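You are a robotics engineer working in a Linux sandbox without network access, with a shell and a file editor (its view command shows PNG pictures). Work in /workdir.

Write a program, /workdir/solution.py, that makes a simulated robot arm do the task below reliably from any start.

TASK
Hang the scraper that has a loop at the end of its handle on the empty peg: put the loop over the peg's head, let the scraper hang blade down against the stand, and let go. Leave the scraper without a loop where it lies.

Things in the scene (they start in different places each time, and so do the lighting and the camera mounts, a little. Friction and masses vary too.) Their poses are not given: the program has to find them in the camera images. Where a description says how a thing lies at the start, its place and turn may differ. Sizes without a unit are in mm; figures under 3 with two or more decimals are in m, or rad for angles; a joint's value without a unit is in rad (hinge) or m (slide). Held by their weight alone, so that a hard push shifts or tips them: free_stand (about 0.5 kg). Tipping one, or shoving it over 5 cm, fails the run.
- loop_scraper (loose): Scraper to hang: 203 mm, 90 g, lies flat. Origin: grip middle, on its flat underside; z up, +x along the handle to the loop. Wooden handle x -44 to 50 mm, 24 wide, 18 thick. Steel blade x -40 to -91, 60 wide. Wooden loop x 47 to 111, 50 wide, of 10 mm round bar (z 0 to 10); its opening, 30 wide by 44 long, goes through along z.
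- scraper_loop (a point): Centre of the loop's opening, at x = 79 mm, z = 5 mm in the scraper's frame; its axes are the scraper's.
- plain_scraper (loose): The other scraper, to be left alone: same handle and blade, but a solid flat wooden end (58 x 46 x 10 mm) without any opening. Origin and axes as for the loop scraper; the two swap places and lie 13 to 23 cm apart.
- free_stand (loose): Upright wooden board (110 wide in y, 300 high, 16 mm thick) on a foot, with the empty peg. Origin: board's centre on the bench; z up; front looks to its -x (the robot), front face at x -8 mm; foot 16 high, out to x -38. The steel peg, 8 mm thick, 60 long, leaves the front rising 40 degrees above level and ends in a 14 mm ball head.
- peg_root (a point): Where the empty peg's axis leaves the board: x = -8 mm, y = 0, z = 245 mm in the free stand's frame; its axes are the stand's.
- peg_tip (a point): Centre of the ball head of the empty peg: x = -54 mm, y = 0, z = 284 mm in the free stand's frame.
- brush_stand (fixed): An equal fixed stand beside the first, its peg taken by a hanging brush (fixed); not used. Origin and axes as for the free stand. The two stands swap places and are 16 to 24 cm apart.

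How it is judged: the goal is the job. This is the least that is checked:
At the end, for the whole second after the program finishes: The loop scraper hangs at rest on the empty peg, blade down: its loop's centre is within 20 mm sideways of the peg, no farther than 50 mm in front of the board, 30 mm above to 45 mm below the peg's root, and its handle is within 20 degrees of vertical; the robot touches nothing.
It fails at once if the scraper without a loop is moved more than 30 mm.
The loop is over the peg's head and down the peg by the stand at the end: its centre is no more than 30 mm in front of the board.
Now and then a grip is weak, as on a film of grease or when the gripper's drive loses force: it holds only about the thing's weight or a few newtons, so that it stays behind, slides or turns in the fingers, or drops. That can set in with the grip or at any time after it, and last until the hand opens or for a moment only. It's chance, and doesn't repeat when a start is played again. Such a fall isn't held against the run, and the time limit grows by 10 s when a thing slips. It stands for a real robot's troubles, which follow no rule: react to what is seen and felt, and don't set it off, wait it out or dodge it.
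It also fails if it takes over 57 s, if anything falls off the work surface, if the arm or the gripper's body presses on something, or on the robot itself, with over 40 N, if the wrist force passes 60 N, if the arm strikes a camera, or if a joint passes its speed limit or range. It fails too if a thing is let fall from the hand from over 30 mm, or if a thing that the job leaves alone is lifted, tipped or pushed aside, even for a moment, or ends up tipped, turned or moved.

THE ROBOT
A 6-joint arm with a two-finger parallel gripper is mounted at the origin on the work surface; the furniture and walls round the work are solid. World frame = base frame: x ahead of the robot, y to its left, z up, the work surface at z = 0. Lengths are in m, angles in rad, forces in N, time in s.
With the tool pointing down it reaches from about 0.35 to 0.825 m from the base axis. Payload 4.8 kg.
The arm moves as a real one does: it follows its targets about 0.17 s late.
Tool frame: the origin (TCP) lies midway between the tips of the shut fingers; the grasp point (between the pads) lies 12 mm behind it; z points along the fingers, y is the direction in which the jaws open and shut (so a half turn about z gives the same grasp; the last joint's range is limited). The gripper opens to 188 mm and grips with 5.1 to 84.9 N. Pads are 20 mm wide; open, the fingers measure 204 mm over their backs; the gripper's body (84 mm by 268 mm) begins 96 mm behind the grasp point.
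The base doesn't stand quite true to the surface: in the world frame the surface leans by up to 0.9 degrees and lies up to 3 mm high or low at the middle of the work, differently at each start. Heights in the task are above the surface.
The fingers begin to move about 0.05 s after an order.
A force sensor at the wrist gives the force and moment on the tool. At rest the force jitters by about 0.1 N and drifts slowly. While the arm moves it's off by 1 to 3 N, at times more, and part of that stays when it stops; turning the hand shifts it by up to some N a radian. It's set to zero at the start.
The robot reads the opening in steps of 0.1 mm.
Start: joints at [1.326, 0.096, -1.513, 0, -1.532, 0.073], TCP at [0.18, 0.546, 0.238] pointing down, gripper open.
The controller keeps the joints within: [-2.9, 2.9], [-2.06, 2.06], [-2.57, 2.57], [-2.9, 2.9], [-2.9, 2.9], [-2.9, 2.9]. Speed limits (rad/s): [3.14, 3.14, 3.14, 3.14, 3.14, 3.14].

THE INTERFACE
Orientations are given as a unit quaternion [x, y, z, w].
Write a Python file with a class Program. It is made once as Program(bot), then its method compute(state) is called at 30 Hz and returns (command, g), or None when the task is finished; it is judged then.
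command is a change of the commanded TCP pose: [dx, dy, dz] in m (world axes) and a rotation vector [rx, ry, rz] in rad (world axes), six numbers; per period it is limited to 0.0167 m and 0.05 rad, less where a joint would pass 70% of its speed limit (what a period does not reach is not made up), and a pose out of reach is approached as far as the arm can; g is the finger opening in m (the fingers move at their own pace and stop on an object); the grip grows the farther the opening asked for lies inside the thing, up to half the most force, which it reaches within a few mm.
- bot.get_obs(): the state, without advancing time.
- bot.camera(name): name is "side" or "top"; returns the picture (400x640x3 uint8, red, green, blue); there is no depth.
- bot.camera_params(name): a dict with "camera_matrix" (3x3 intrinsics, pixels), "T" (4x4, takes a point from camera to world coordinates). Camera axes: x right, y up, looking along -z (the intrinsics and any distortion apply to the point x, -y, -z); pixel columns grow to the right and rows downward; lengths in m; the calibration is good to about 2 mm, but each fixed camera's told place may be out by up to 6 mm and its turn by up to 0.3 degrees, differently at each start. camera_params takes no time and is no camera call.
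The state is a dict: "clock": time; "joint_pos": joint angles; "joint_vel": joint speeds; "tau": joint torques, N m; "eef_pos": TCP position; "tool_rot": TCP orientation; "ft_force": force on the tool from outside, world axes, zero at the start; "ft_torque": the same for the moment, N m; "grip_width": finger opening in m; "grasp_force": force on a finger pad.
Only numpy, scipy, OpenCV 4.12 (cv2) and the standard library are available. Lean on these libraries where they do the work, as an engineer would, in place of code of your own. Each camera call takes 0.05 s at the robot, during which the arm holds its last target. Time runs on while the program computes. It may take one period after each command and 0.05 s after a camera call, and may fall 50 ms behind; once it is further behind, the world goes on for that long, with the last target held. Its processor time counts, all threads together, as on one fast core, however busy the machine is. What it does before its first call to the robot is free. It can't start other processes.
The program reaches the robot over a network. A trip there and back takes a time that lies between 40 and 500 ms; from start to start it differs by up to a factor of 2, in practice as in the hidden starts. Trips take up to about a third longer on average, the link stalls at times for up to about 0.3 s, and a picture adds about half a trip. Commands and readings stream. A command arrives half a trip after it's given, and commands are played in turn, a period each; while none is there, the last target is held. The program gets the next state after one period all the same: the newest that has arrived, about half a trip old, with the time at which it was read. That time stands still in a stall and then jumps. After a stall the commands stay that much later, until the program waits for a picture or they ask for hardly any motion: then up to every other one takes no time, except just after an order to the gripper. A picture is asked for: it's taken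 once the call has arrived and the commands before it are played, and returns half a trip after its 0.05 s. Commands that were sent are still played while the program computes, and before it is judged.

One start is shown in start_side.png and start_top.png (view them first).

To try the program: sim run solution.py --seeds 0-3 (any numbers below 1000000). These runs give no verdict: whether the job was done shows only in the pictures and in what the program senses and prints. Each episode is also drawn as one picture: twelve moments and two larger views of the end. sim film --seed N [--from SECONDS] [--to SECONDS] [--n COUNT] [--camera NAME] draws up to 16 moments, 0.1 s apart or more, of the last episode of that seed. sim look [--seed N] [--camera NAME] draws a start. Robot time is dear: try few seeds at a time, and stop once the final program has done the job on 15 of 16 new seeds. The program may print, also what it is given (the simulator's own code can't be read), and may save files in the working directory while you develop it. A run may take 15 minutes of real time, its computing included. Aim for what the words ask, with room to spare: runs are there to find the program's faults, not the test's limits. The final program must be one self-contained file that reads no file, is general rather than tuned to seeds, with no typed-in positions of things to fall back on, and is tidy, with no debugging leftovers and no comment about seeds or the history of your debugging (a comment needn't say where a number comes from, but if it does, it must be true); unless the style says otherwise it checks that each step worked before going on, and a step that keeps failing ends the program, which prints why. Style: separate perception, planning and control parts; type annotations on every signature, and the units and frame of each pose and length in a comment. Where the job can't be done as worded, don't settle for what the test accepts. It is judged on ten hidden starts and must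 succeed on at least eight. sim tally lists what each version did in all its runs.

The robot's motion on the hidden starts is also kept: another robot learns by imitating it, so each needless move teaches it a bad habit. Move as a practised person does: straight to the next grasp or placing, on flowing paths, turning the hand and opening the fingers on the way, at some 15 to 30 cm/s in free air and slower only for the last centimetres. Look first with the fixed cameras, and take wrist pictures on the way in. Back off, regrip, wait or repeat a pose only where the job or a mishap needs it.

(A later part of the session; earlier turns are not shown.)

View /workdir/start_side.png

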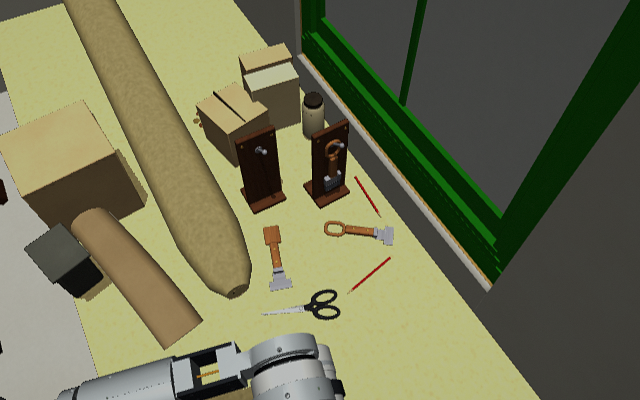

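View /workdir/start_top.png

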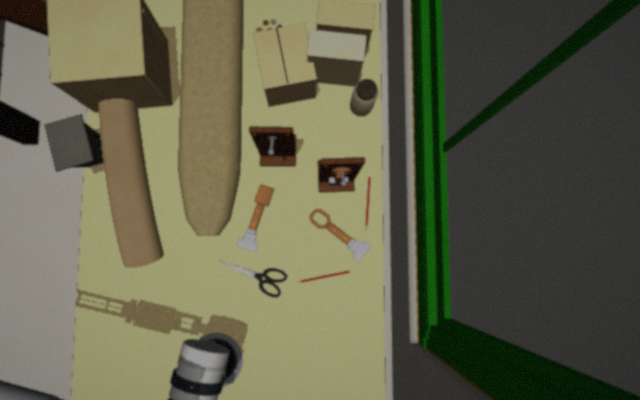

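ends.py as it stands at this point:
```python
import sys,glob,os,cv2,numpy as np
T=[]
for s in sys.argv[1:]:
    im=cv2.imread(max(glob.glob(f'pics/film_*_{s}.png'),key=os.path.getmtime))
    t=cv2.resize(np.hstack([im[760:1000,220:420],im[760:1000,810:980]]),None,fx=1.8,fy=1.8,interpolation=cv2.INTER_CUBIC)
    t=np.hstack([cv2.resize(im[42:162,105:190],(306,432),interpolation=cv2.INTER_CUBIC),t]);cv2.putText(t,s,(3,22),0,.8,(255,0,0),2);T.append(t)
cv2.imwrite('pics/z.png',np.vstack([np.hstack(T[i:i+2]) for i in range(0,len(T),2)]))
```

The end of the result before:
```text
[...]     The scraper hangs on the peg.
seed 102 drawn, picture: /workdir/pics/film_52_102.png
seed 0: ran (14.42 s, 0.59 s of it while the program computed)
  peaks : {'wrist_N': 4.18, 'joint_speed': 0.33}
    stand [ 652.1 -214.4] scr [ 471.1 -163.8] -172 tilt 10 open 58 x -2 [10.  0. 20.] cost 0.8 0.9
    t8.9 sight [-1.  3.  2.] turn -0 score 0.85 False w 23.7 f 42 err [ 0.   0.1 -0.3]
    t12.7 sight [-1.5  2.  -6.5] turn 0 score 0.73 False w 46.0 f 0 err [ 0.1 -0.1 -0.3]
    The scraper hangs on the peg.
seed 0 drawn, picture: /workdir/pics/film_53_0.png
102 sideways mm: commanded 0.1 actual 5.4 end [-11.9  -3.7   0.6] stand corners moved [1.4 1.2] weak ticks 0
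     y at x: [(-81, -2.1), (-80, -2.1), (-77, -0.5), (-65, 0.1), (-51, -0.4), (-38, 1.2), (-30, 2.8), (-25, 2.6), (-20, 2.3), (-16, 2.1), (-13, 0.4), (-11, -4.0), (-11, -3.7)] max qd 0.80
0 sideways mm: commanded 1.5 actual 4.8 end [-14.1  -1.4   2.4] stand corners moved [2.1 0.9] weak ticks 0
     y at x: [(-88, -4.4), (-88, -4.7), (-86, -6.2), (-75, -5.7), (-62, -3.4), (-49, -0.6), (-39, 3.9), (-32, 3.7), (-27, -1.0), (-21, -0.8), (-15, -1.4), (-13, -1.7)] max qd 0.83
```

```bash
cd /workdir; md5sum solution.py; sim run solution.py --seeds 200-207 --film | sed 's/(forces.*limit)//' | grep -v -e printed: -e drawn
cat > ends.py <<'E'
import sys,glob,os,cv2,numpy as np
T=[]
for s in sys.argv[1:]:
    g=glob.glob(f'pics/film_*_{s}.png')
    if not g: T.append(np.zeros((432,972,3),'u1'));continue
    im=cv2.imread(max(g,key=os.path.getmtime));R=lambda x:cv2.resize(x,(324,432),interpolation=cv2.INTER_CUBIC)
    a=im[45:178,98:198];b=im[495:628,998:1098]
    t=np.hstack([R(im[765:1031,796:996]),R(im[750:1016,225:425]),R(cv2.absdiff(a,b))]);cv2.putText(t,s,(3,22),0,.8,(255,0,0),2);T.append(t)
cv2.imwrite('pics/z.png',np.vstack([np.hstack(T[i:i+2]) for i in range(0,len(T),2)]))
E
python3 ends.py $(seq 200 207)
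```

View /workdir/pics/z.png

```text
552dc1b53099d040d03e32ede1feb4ae  solution.py
seed 200: ran (15.18 s, 0.88 s of it while the program computed)
  peaks : {'wrist_N': 3.95, 'joint_speed': 0.29}
    The scraper is not held as planned; lining it up afresh.
    The scraper hangs on the peg.
seed 201: ran (13.54 s, 0.47 s of it while the program computed)
  peaks : {'wrist_N': 3.76, 'joint_speed': 0.36}
    The scraper hangs on the peg.
seed 202: ran (13.91 s, 0.47 s of it while the program computed)
  peaks : {'wrist_N': 4.06, 'joint_speed': 0.39}
    The scraper hangs on the peg.
seed 203: ran (14.27 s, 0.47 s of it while the program computed)
  peaks : {'wrist_N': 5.59, 'joint_speed': 0.37}
    The scraper hangs on the peg.
seed 204: ran (14.29 s, 0.78 s of it while the program computed)
  peaks : {'wrist_N': 3.38, 'joint_speed': 0.26}
    The scraper hangs on the peg.
seed 205: ran (12.83 s, 0.57 s of it while the program computed)
  peaks : {'wrist_N': 6.69, 'joint_speed': 0.41}
    The scraper hangs on the peg.
seed 206: ran (13.94 s, 0.81 s of it while the program computed)
  peaks : {'wrist_N': 4.15, 'joint_speed': 0.56}
    The scraper hangs on the peg.
seed 207: ran (14.79 s, 0.76 s of it while the program computed)
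  peaks : {'wrist_N': 3.96, 'joint_speed': 0.42}
    The scraper hangs on the peg.
8 run
```

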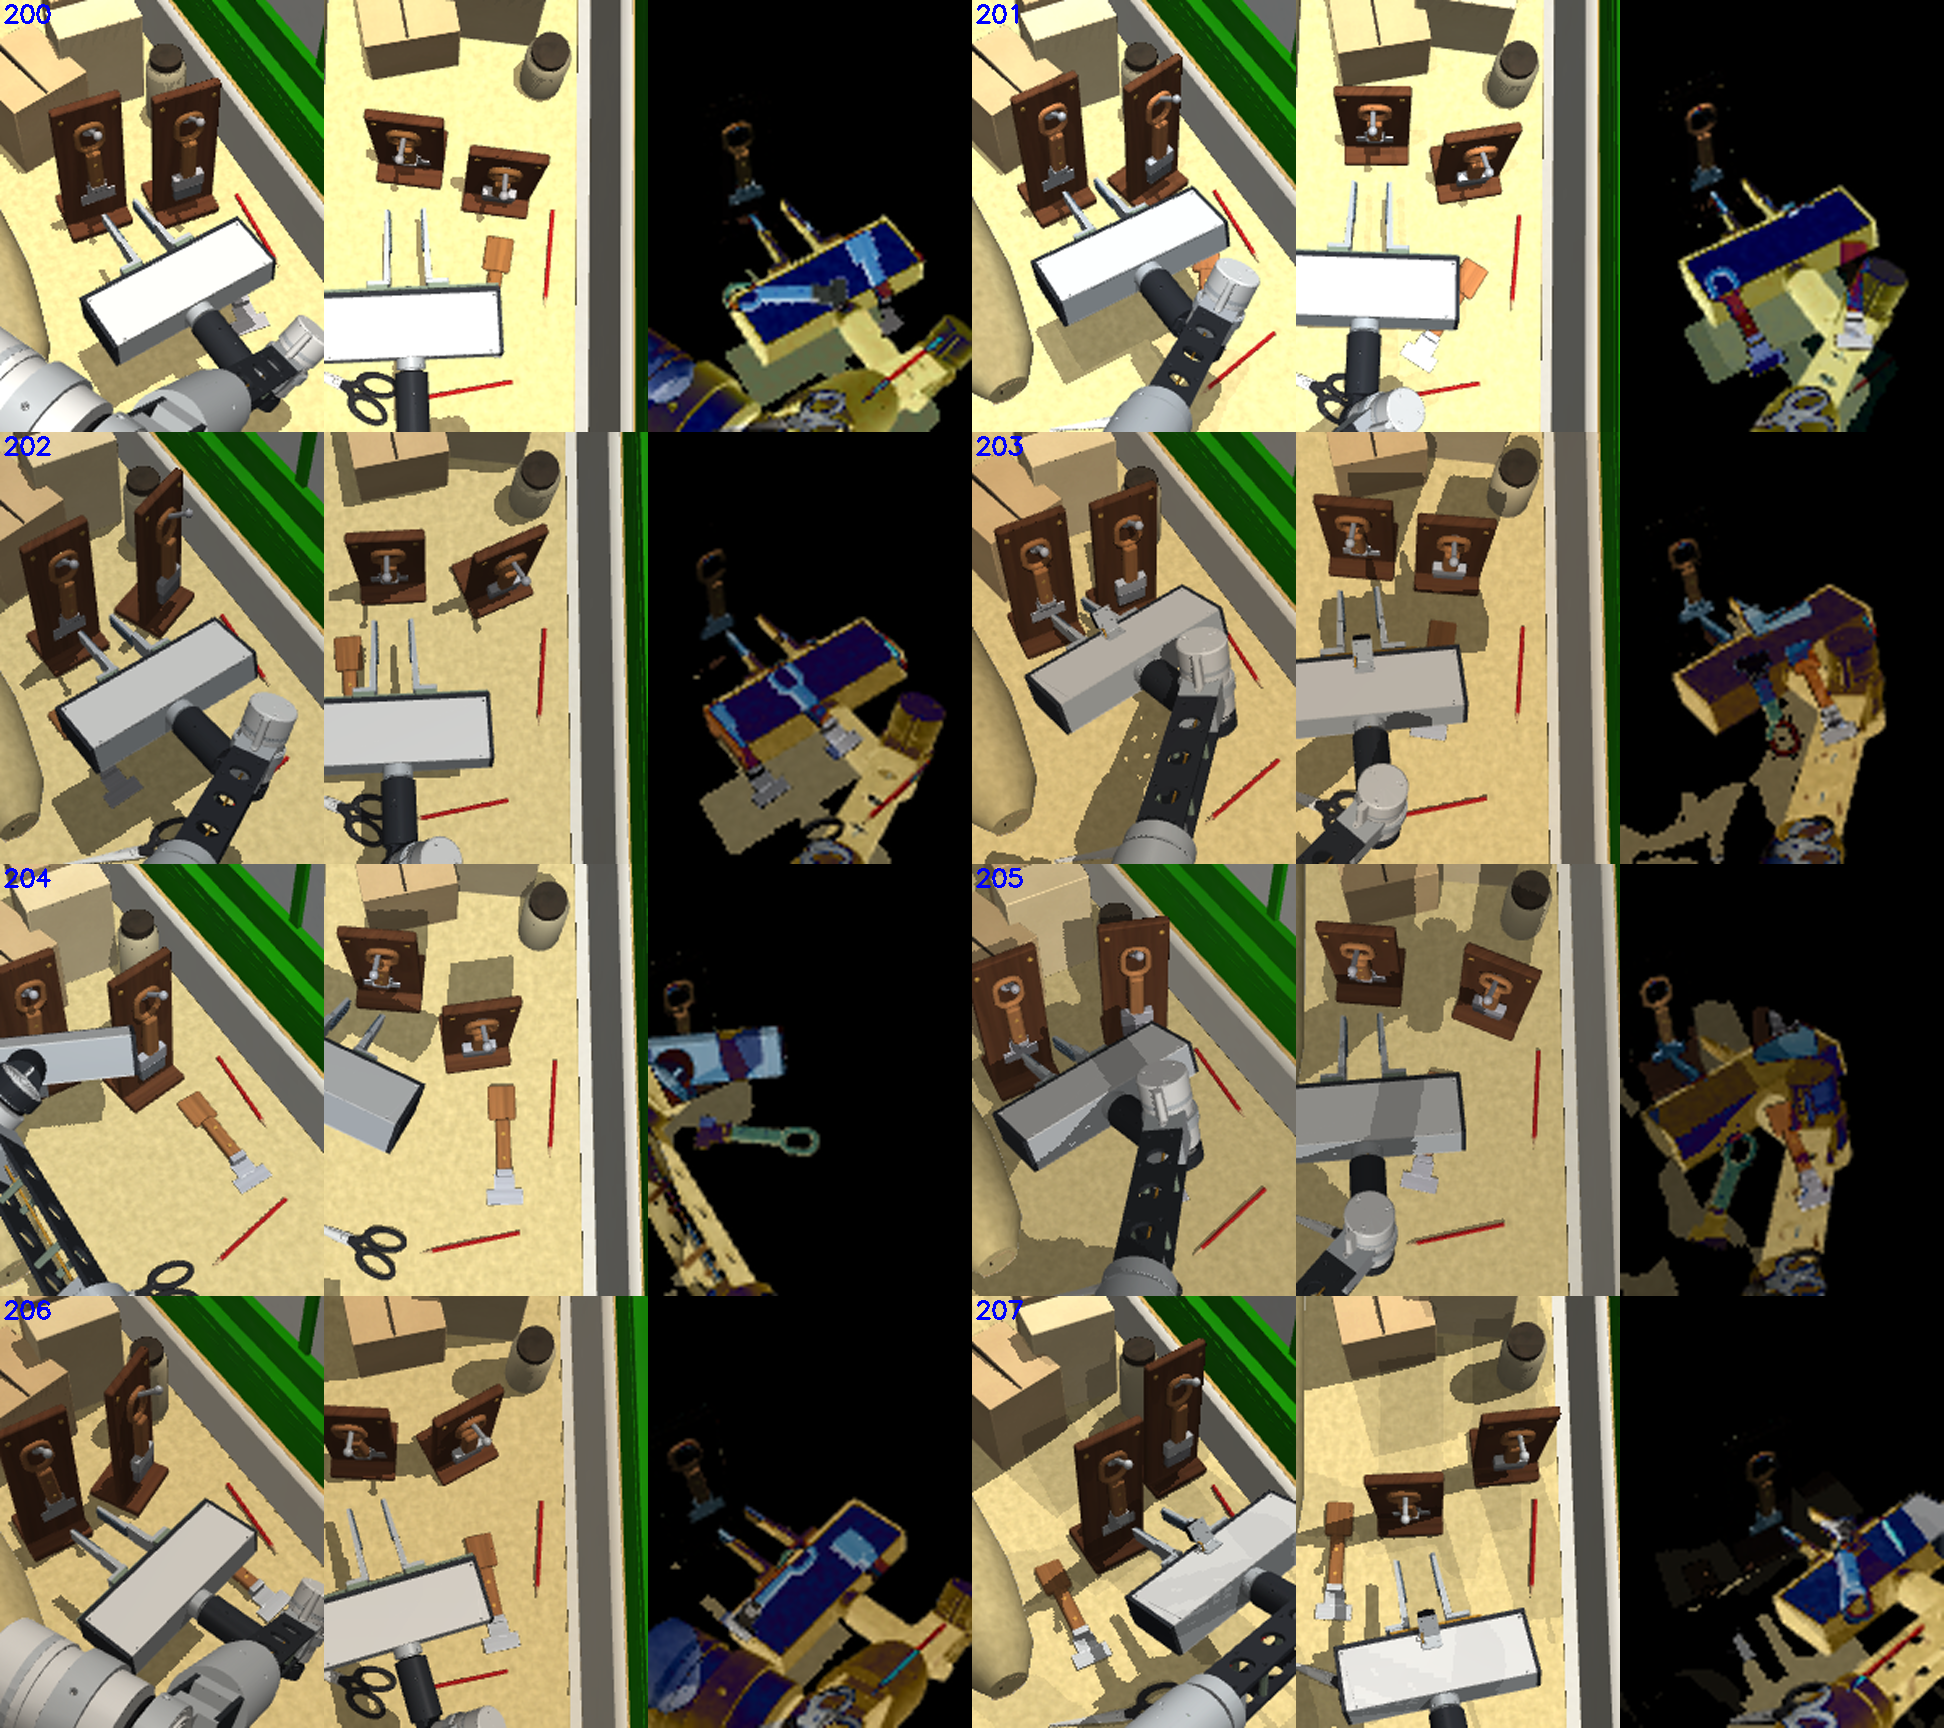

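```bash
cd /workdir; sim run solution.py --seeds 208-215 --film | sed 's/(forces.*limit)//' | grep -v -e printed: -e drawn; python3 ends.py $(seq 208 215); md5sum solution.py; sim tally | tail -8; grep -n -i -e seed -e 'open(' -e pickle solution.py; python3 - <<'E'
import ast
t=ast.parse(open('solution.py').read());src=open('solution.py').read()
print('unannotated',[f.name for f in ast.walk(t) if isinstance(f,ast.FunctionDef) and (f.returns is None or any(a.annotation is None and a.arg!='self' for a in f.args.args))])
import re
print('unused',[n for n in set(re.findall(r'\b[A-Z][A-Z_]{3,}\b',src))|{f.name for f in ast.walk(t) if isinstance(f,ast.FunctionDef)} if len(re.findall(r'\b'+n+r'\b',src))<2])
E
```

View /workdir/pics/z.png

```text
seed 208: ran (13.52 s, 0.46 s of it while the program computed)
  peaks : {'wrist_N': 3.96, 'joint_speed': 0.39}
    The scraper hangs on the peg.
seed 209: ran (16.12 s, 0.85 s of it while the program computed)
  peaks : {'wrist_N': 3.79, 'joint_speed': 0.37}
    The scraper hangs on the peg.
seed 210: ran (13.01 s, 0.53 s of it while the program computed)
  peaks : {'wrist_N': 4.57, 'joint_speed': 0.42}
    The scraper hangs on the peg.
seed 211: ran (16.67 s, 1.1 s of it while the program computed)
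  peaks : {'wrist_N': 7.24, 'joint_speed': 0.41}
    The scraper is not held as planned; lining it up afresh.
    The scraper hangs on the peg.
seed 212: ran (13.17 s, 0.6 s of it while the program computed)
  peaks : {'wrist_N': 5.43, 'joint_speed': 0.57}
    The scraper hangs on the peg.
seed 213: ran (13.31 s, 0.38 s of it while the program computed)
  peaks : {'wrist_N': 5.15, 'joint_speed': 0.57}
    The scraper hangs on the peg.
seed 214: ran (14.09 s, 0.76 s of it while the program computed)
  peaks : {'wrist_N': 4.9, 'joint_speed': 0.29}
    The scraper hangs on the peg.
seed 215: ran (1.77 s, 0.07 s of it while the program computed)
  peaks : {'wrist_N': 0.15, 'joint_speed': 0.0}
    Giving up: the two stands are not both in view.
8 run
552dc1b53099d040d03e32ede1feb4ae  solution.py
version 13, dbg.py: 1 runs, on seeds 14; peak wrist force 5 N, highest fall 84 mm, largest shift of a thing to be left alone 3 mm
version 14, dbg.py: 1 runs, on seeds 11; peak wrist force 6 N, highest fall 3 mm, largest shift of a thing to be left alone 0 mm
version 15, dbg.py: 1 runs, on seeds 12; peak wrist force 5 N, highest fall 4 mm, largest shift of a thing to be left alone 0 mm
version 16, solution.py: 8 runs, on seeds 100-107; peak wrist force 6 N, highest fall 5 mm, largest shift of a thing to be left alone 0 mm
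version 17, dbg.py: 2 runs, on seeds 102,106; peak wrist force 5 N, highest fall 4 mm, largest shift of a thing to be left alone 0 mm
version 18, dbg.py: 4 runs, on seeds 2,15,102,106; peak wrist force 6 N, highest fall 14 mm, largest shift of a thing to be left alone 0 mm
version 19, dbg.py: 2 runs, on seeds 0,102; peak wrist force 5 N, highest fall 3 mm, largest shift of a thing to be left alone 0 mm
version 20, solution.py as it stands: 16 runs, on seeds 200-215; peak wrist force 7 N, highest fall 3 mm, largest shift of a thing to be left alone 0 mm
unannotated []
unused ['INTER_LINEAR', 'compute', 'INTER_AREA', 'TM_CCORR', 'INTER_NEAREST']
```

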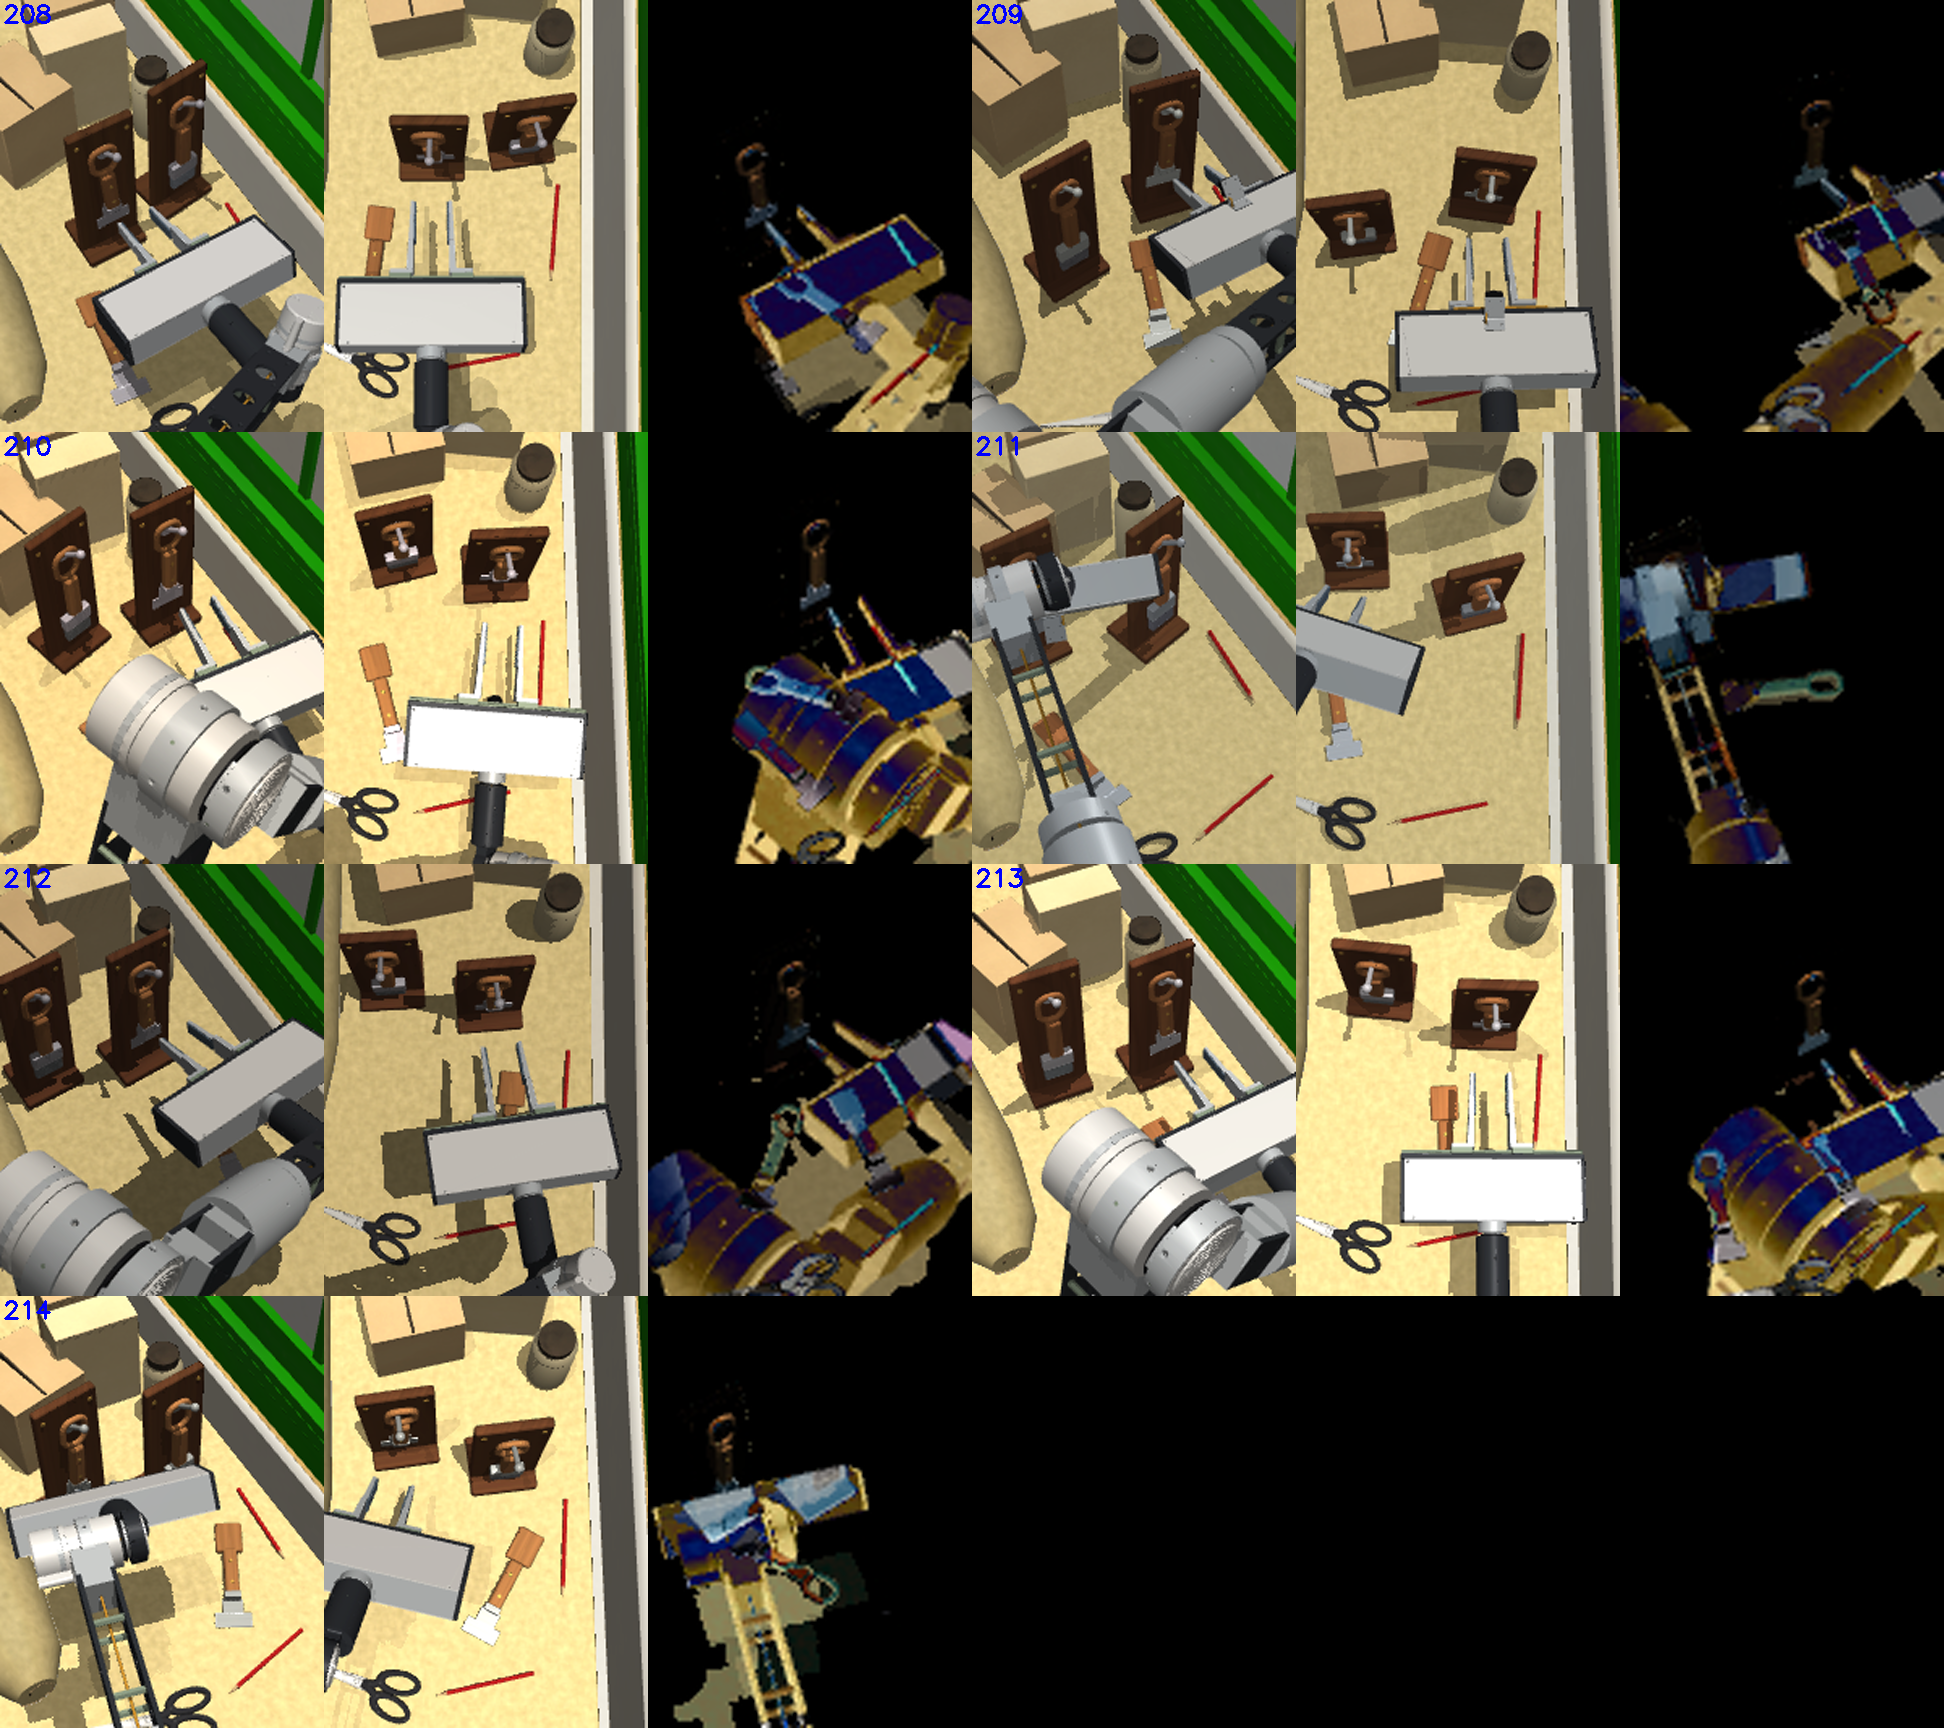

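```bash
cd /workdir; cp solution.py v20.py; sim look --seed 215 --camera side; cp pics/look_215*.png /tmp/; ls pics | grep 215; a=$(ls -t pics/look_215*|head -1); cp $a /tmp/a.png; sim look --seed 215 --camera top; cp $(ls -t pics/look_215*|head -1) /tmp/b.png; python3 -c "
import cv2,numpy as np
cv2.imwrite('pics/z.png',cv2.resize(np.hstack([cv2.imread(f)[70:330,180:440] for f in('/tmp/a.png','/tmp/b.png')]),None,fx=3,fy=3,interpolation=2))"; sim tally | head -13
```

View /workdir/pics/z.png

```text
picture: /workdir/pics/look_2.png
picture: /workdir/pics/look_3.png
versions 1-8: 30 runs
version 9, dbg.py: 1 runs, on seeds 9; peak wrist force 5 N, highest fall 108 mm, largest shift of a thing to be left alone 0 mm
version 10, dbg.py: 1 runs, on seeds 8; peak wrist force 6 N, highest fall 104 mm, largest shift of a thing to be left alone 0 mm
version 11, dbg.py: 1 runs, on seeds 13; peak wrist force 4 N, highest fall 101 mm, largest shift of a thing to be left alone 0 mm
version 12, dbg.py: 1 runs, on seeds 13; peak wrist force 4 N, highest fall 114 mm, largest shift of a thing to be left alone 0 mm
version 13, dbg.py: 1 runs, on seeds 14; peak wrist force 5 N, highest fall 84 mm, largest shift of a thing to be left alone 3 mm
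version 14, dbg.py: 1 runs, on seeds 11; peak wrist force 6 N, highest fall 3 mm, largest shift of a thing to be left alone 0 mm
version 15, dbg.py: 1 runs, on seeds 12; peak wrist force 5 N, highest fall 4 mm, largest shift of a thing to be left alone 0 mm
version 16, solution.py: 8 runs, on seeds 100-107; peak wrist force 6 N, highest fall 5 mm, largest shift of a thing to be left alone 0 mm
version 17, dbg.py: 2 runs, on seeds 102,106; peak wrist force 5 N, highest fall 4 mm, largest shift of a thing to be left alone 0 mm
version 18, dbg.py: 4 runs, on seeds 2,15,102,106; peak wrist force 6 N, highest fall 14 mm, largest shift of a thing to be left alone 0 mm
version 19, dbg.py: 2 runs, on seeds 0,102; peak wrist force 5 N, highest fall 3 mm, largest shift of a thing to be left alone 0 mm
version 20, solution.py as it stands: 16 runs, on seeds 200-215; peak wrist force 7 N, highest fall 3 mm, largest shift of a thing to be left alone 0 mm
cp: cannot stat 'pics/look_215*.png': No such file or directory
ls: cannot access 'pics/look_215*': No such file or directory
cp: missing destination file operand after '/tmp/a.png'
Try 'cp --help' for more information.
ls: cannot access 'pics/look_215*': No such file or directory
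cp: missing destination file operand after '/tmp/b.png'
Try 'cp --help' for more information.
[ WARN:0@0.007] global loadsave.cpp:275 findDecoder imread_('/tmp/a.png'): can't open/read file: check file path/integrity
Traceback (most recent call last):
  File "<string>", line 3, in <module>
    cv2.imwrite('pics/z.png',cv2.resize(np.hstack([cv2.imread(f)[70:330,180:440] for f in('/tmp/a.png','/tmp/b.png')]),None,fx=3,fy=3,interpolation=2))
                                                   ~~~~~~~~~~~~~^^^^^^^^^^^^^^^^
TypeError: 'NoneType' object is not subscriptable
```

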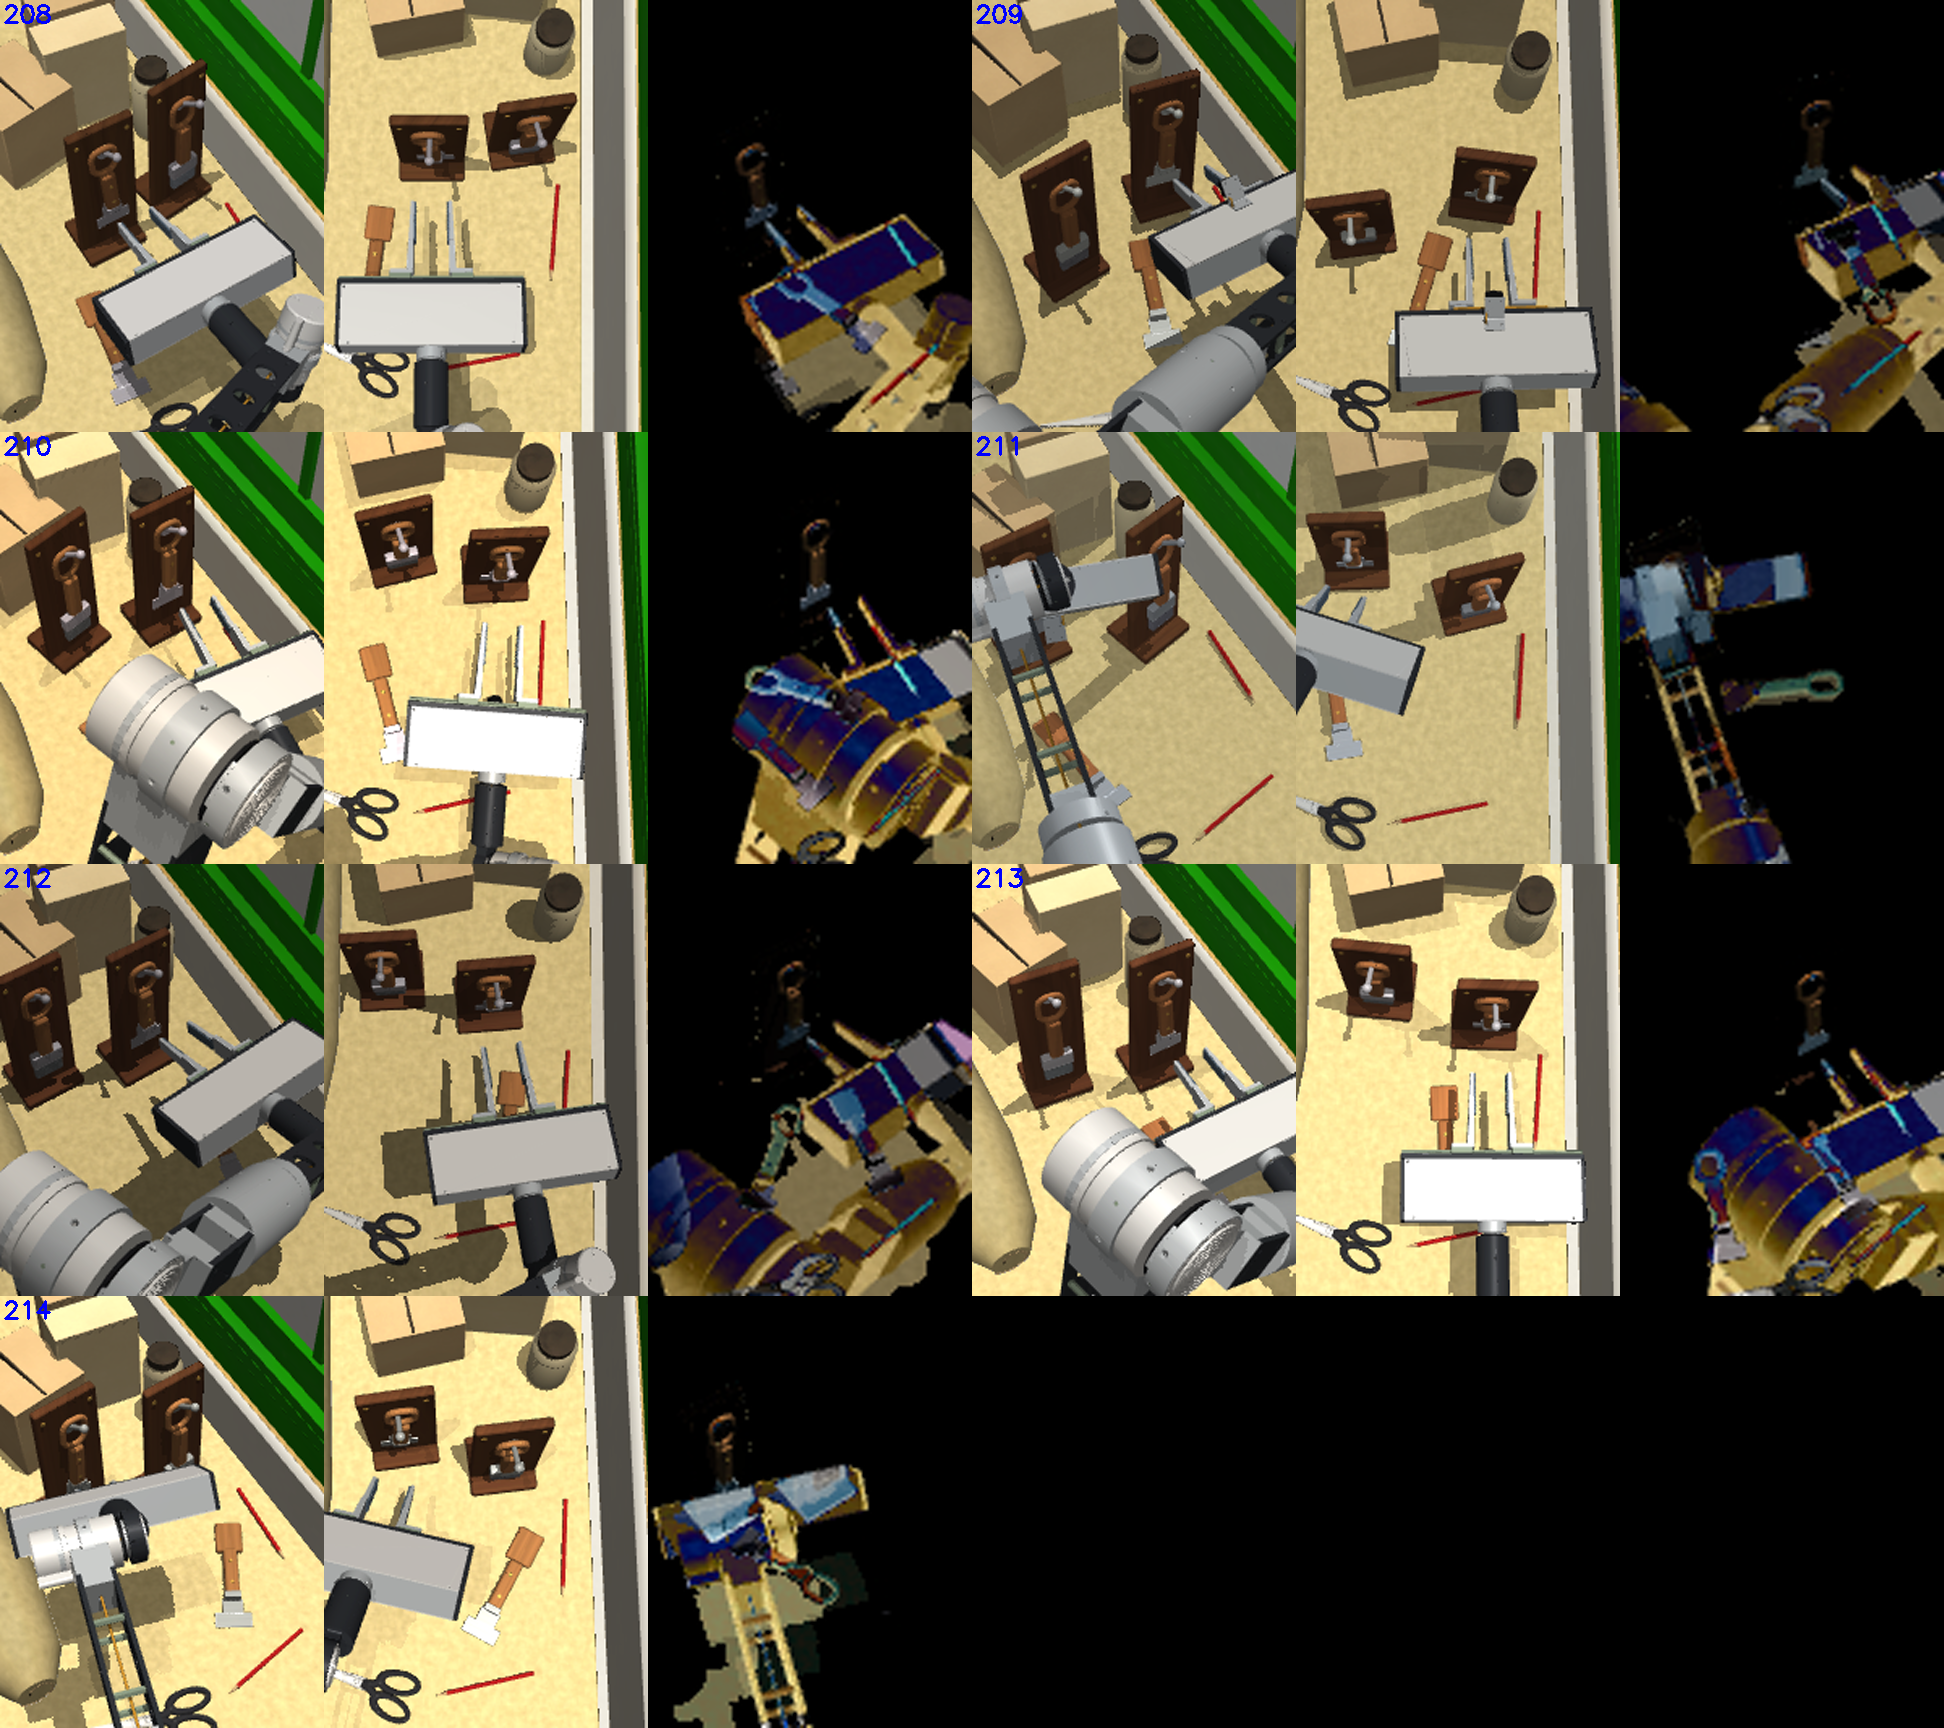

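```bash
cd /workdir; python3 -c "
import cv2,numpy as np
cv2.imwrite('pics/y.png',cv2.resize(np.hstack([cv2.imread(f)[70:330,180:440] for f in('pics/look_2.png','pics/look_3.png')]),None,fx=3,fy=3,interpolation=2))"
```

View /workdir/pics/y.png

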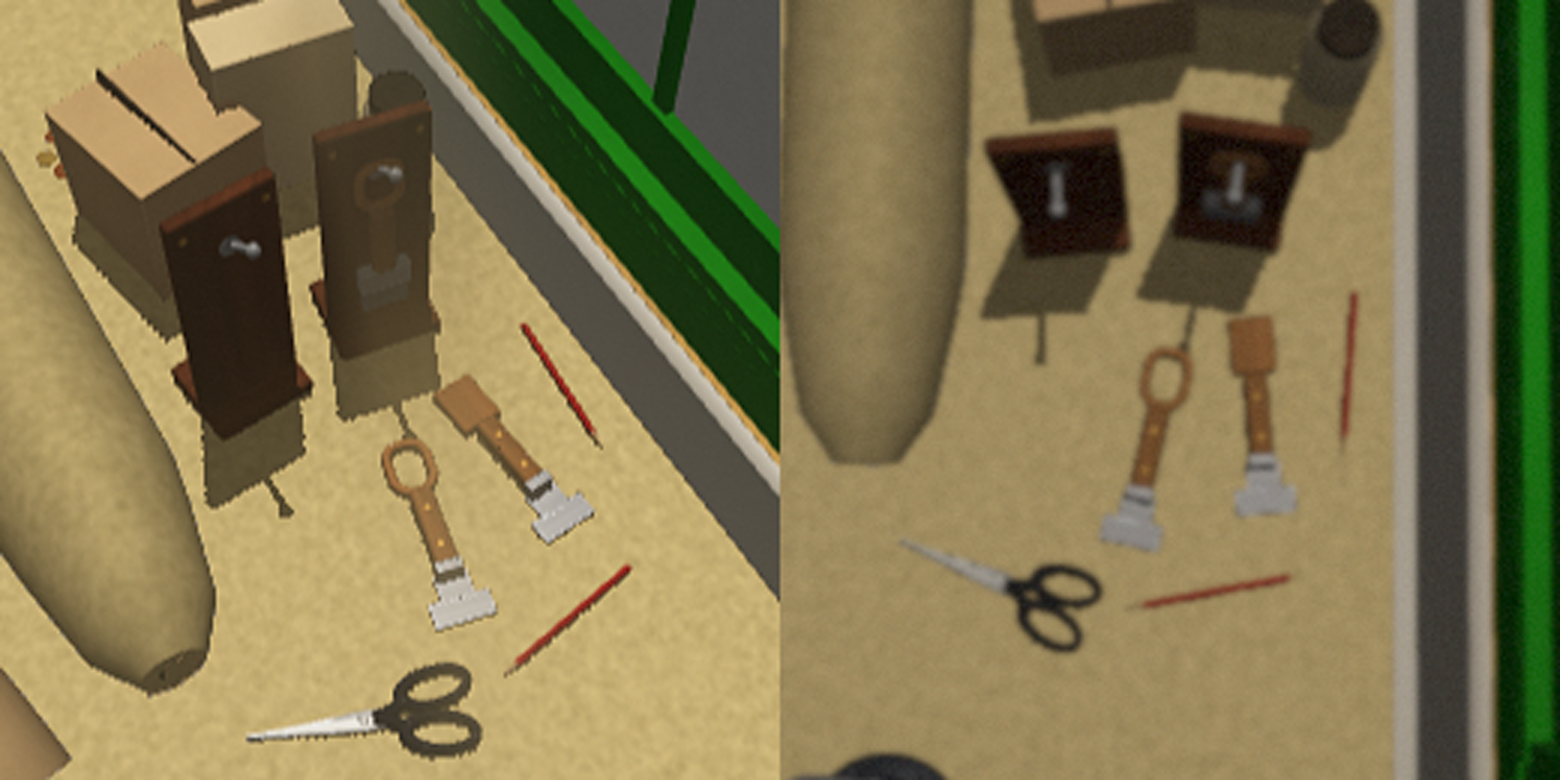

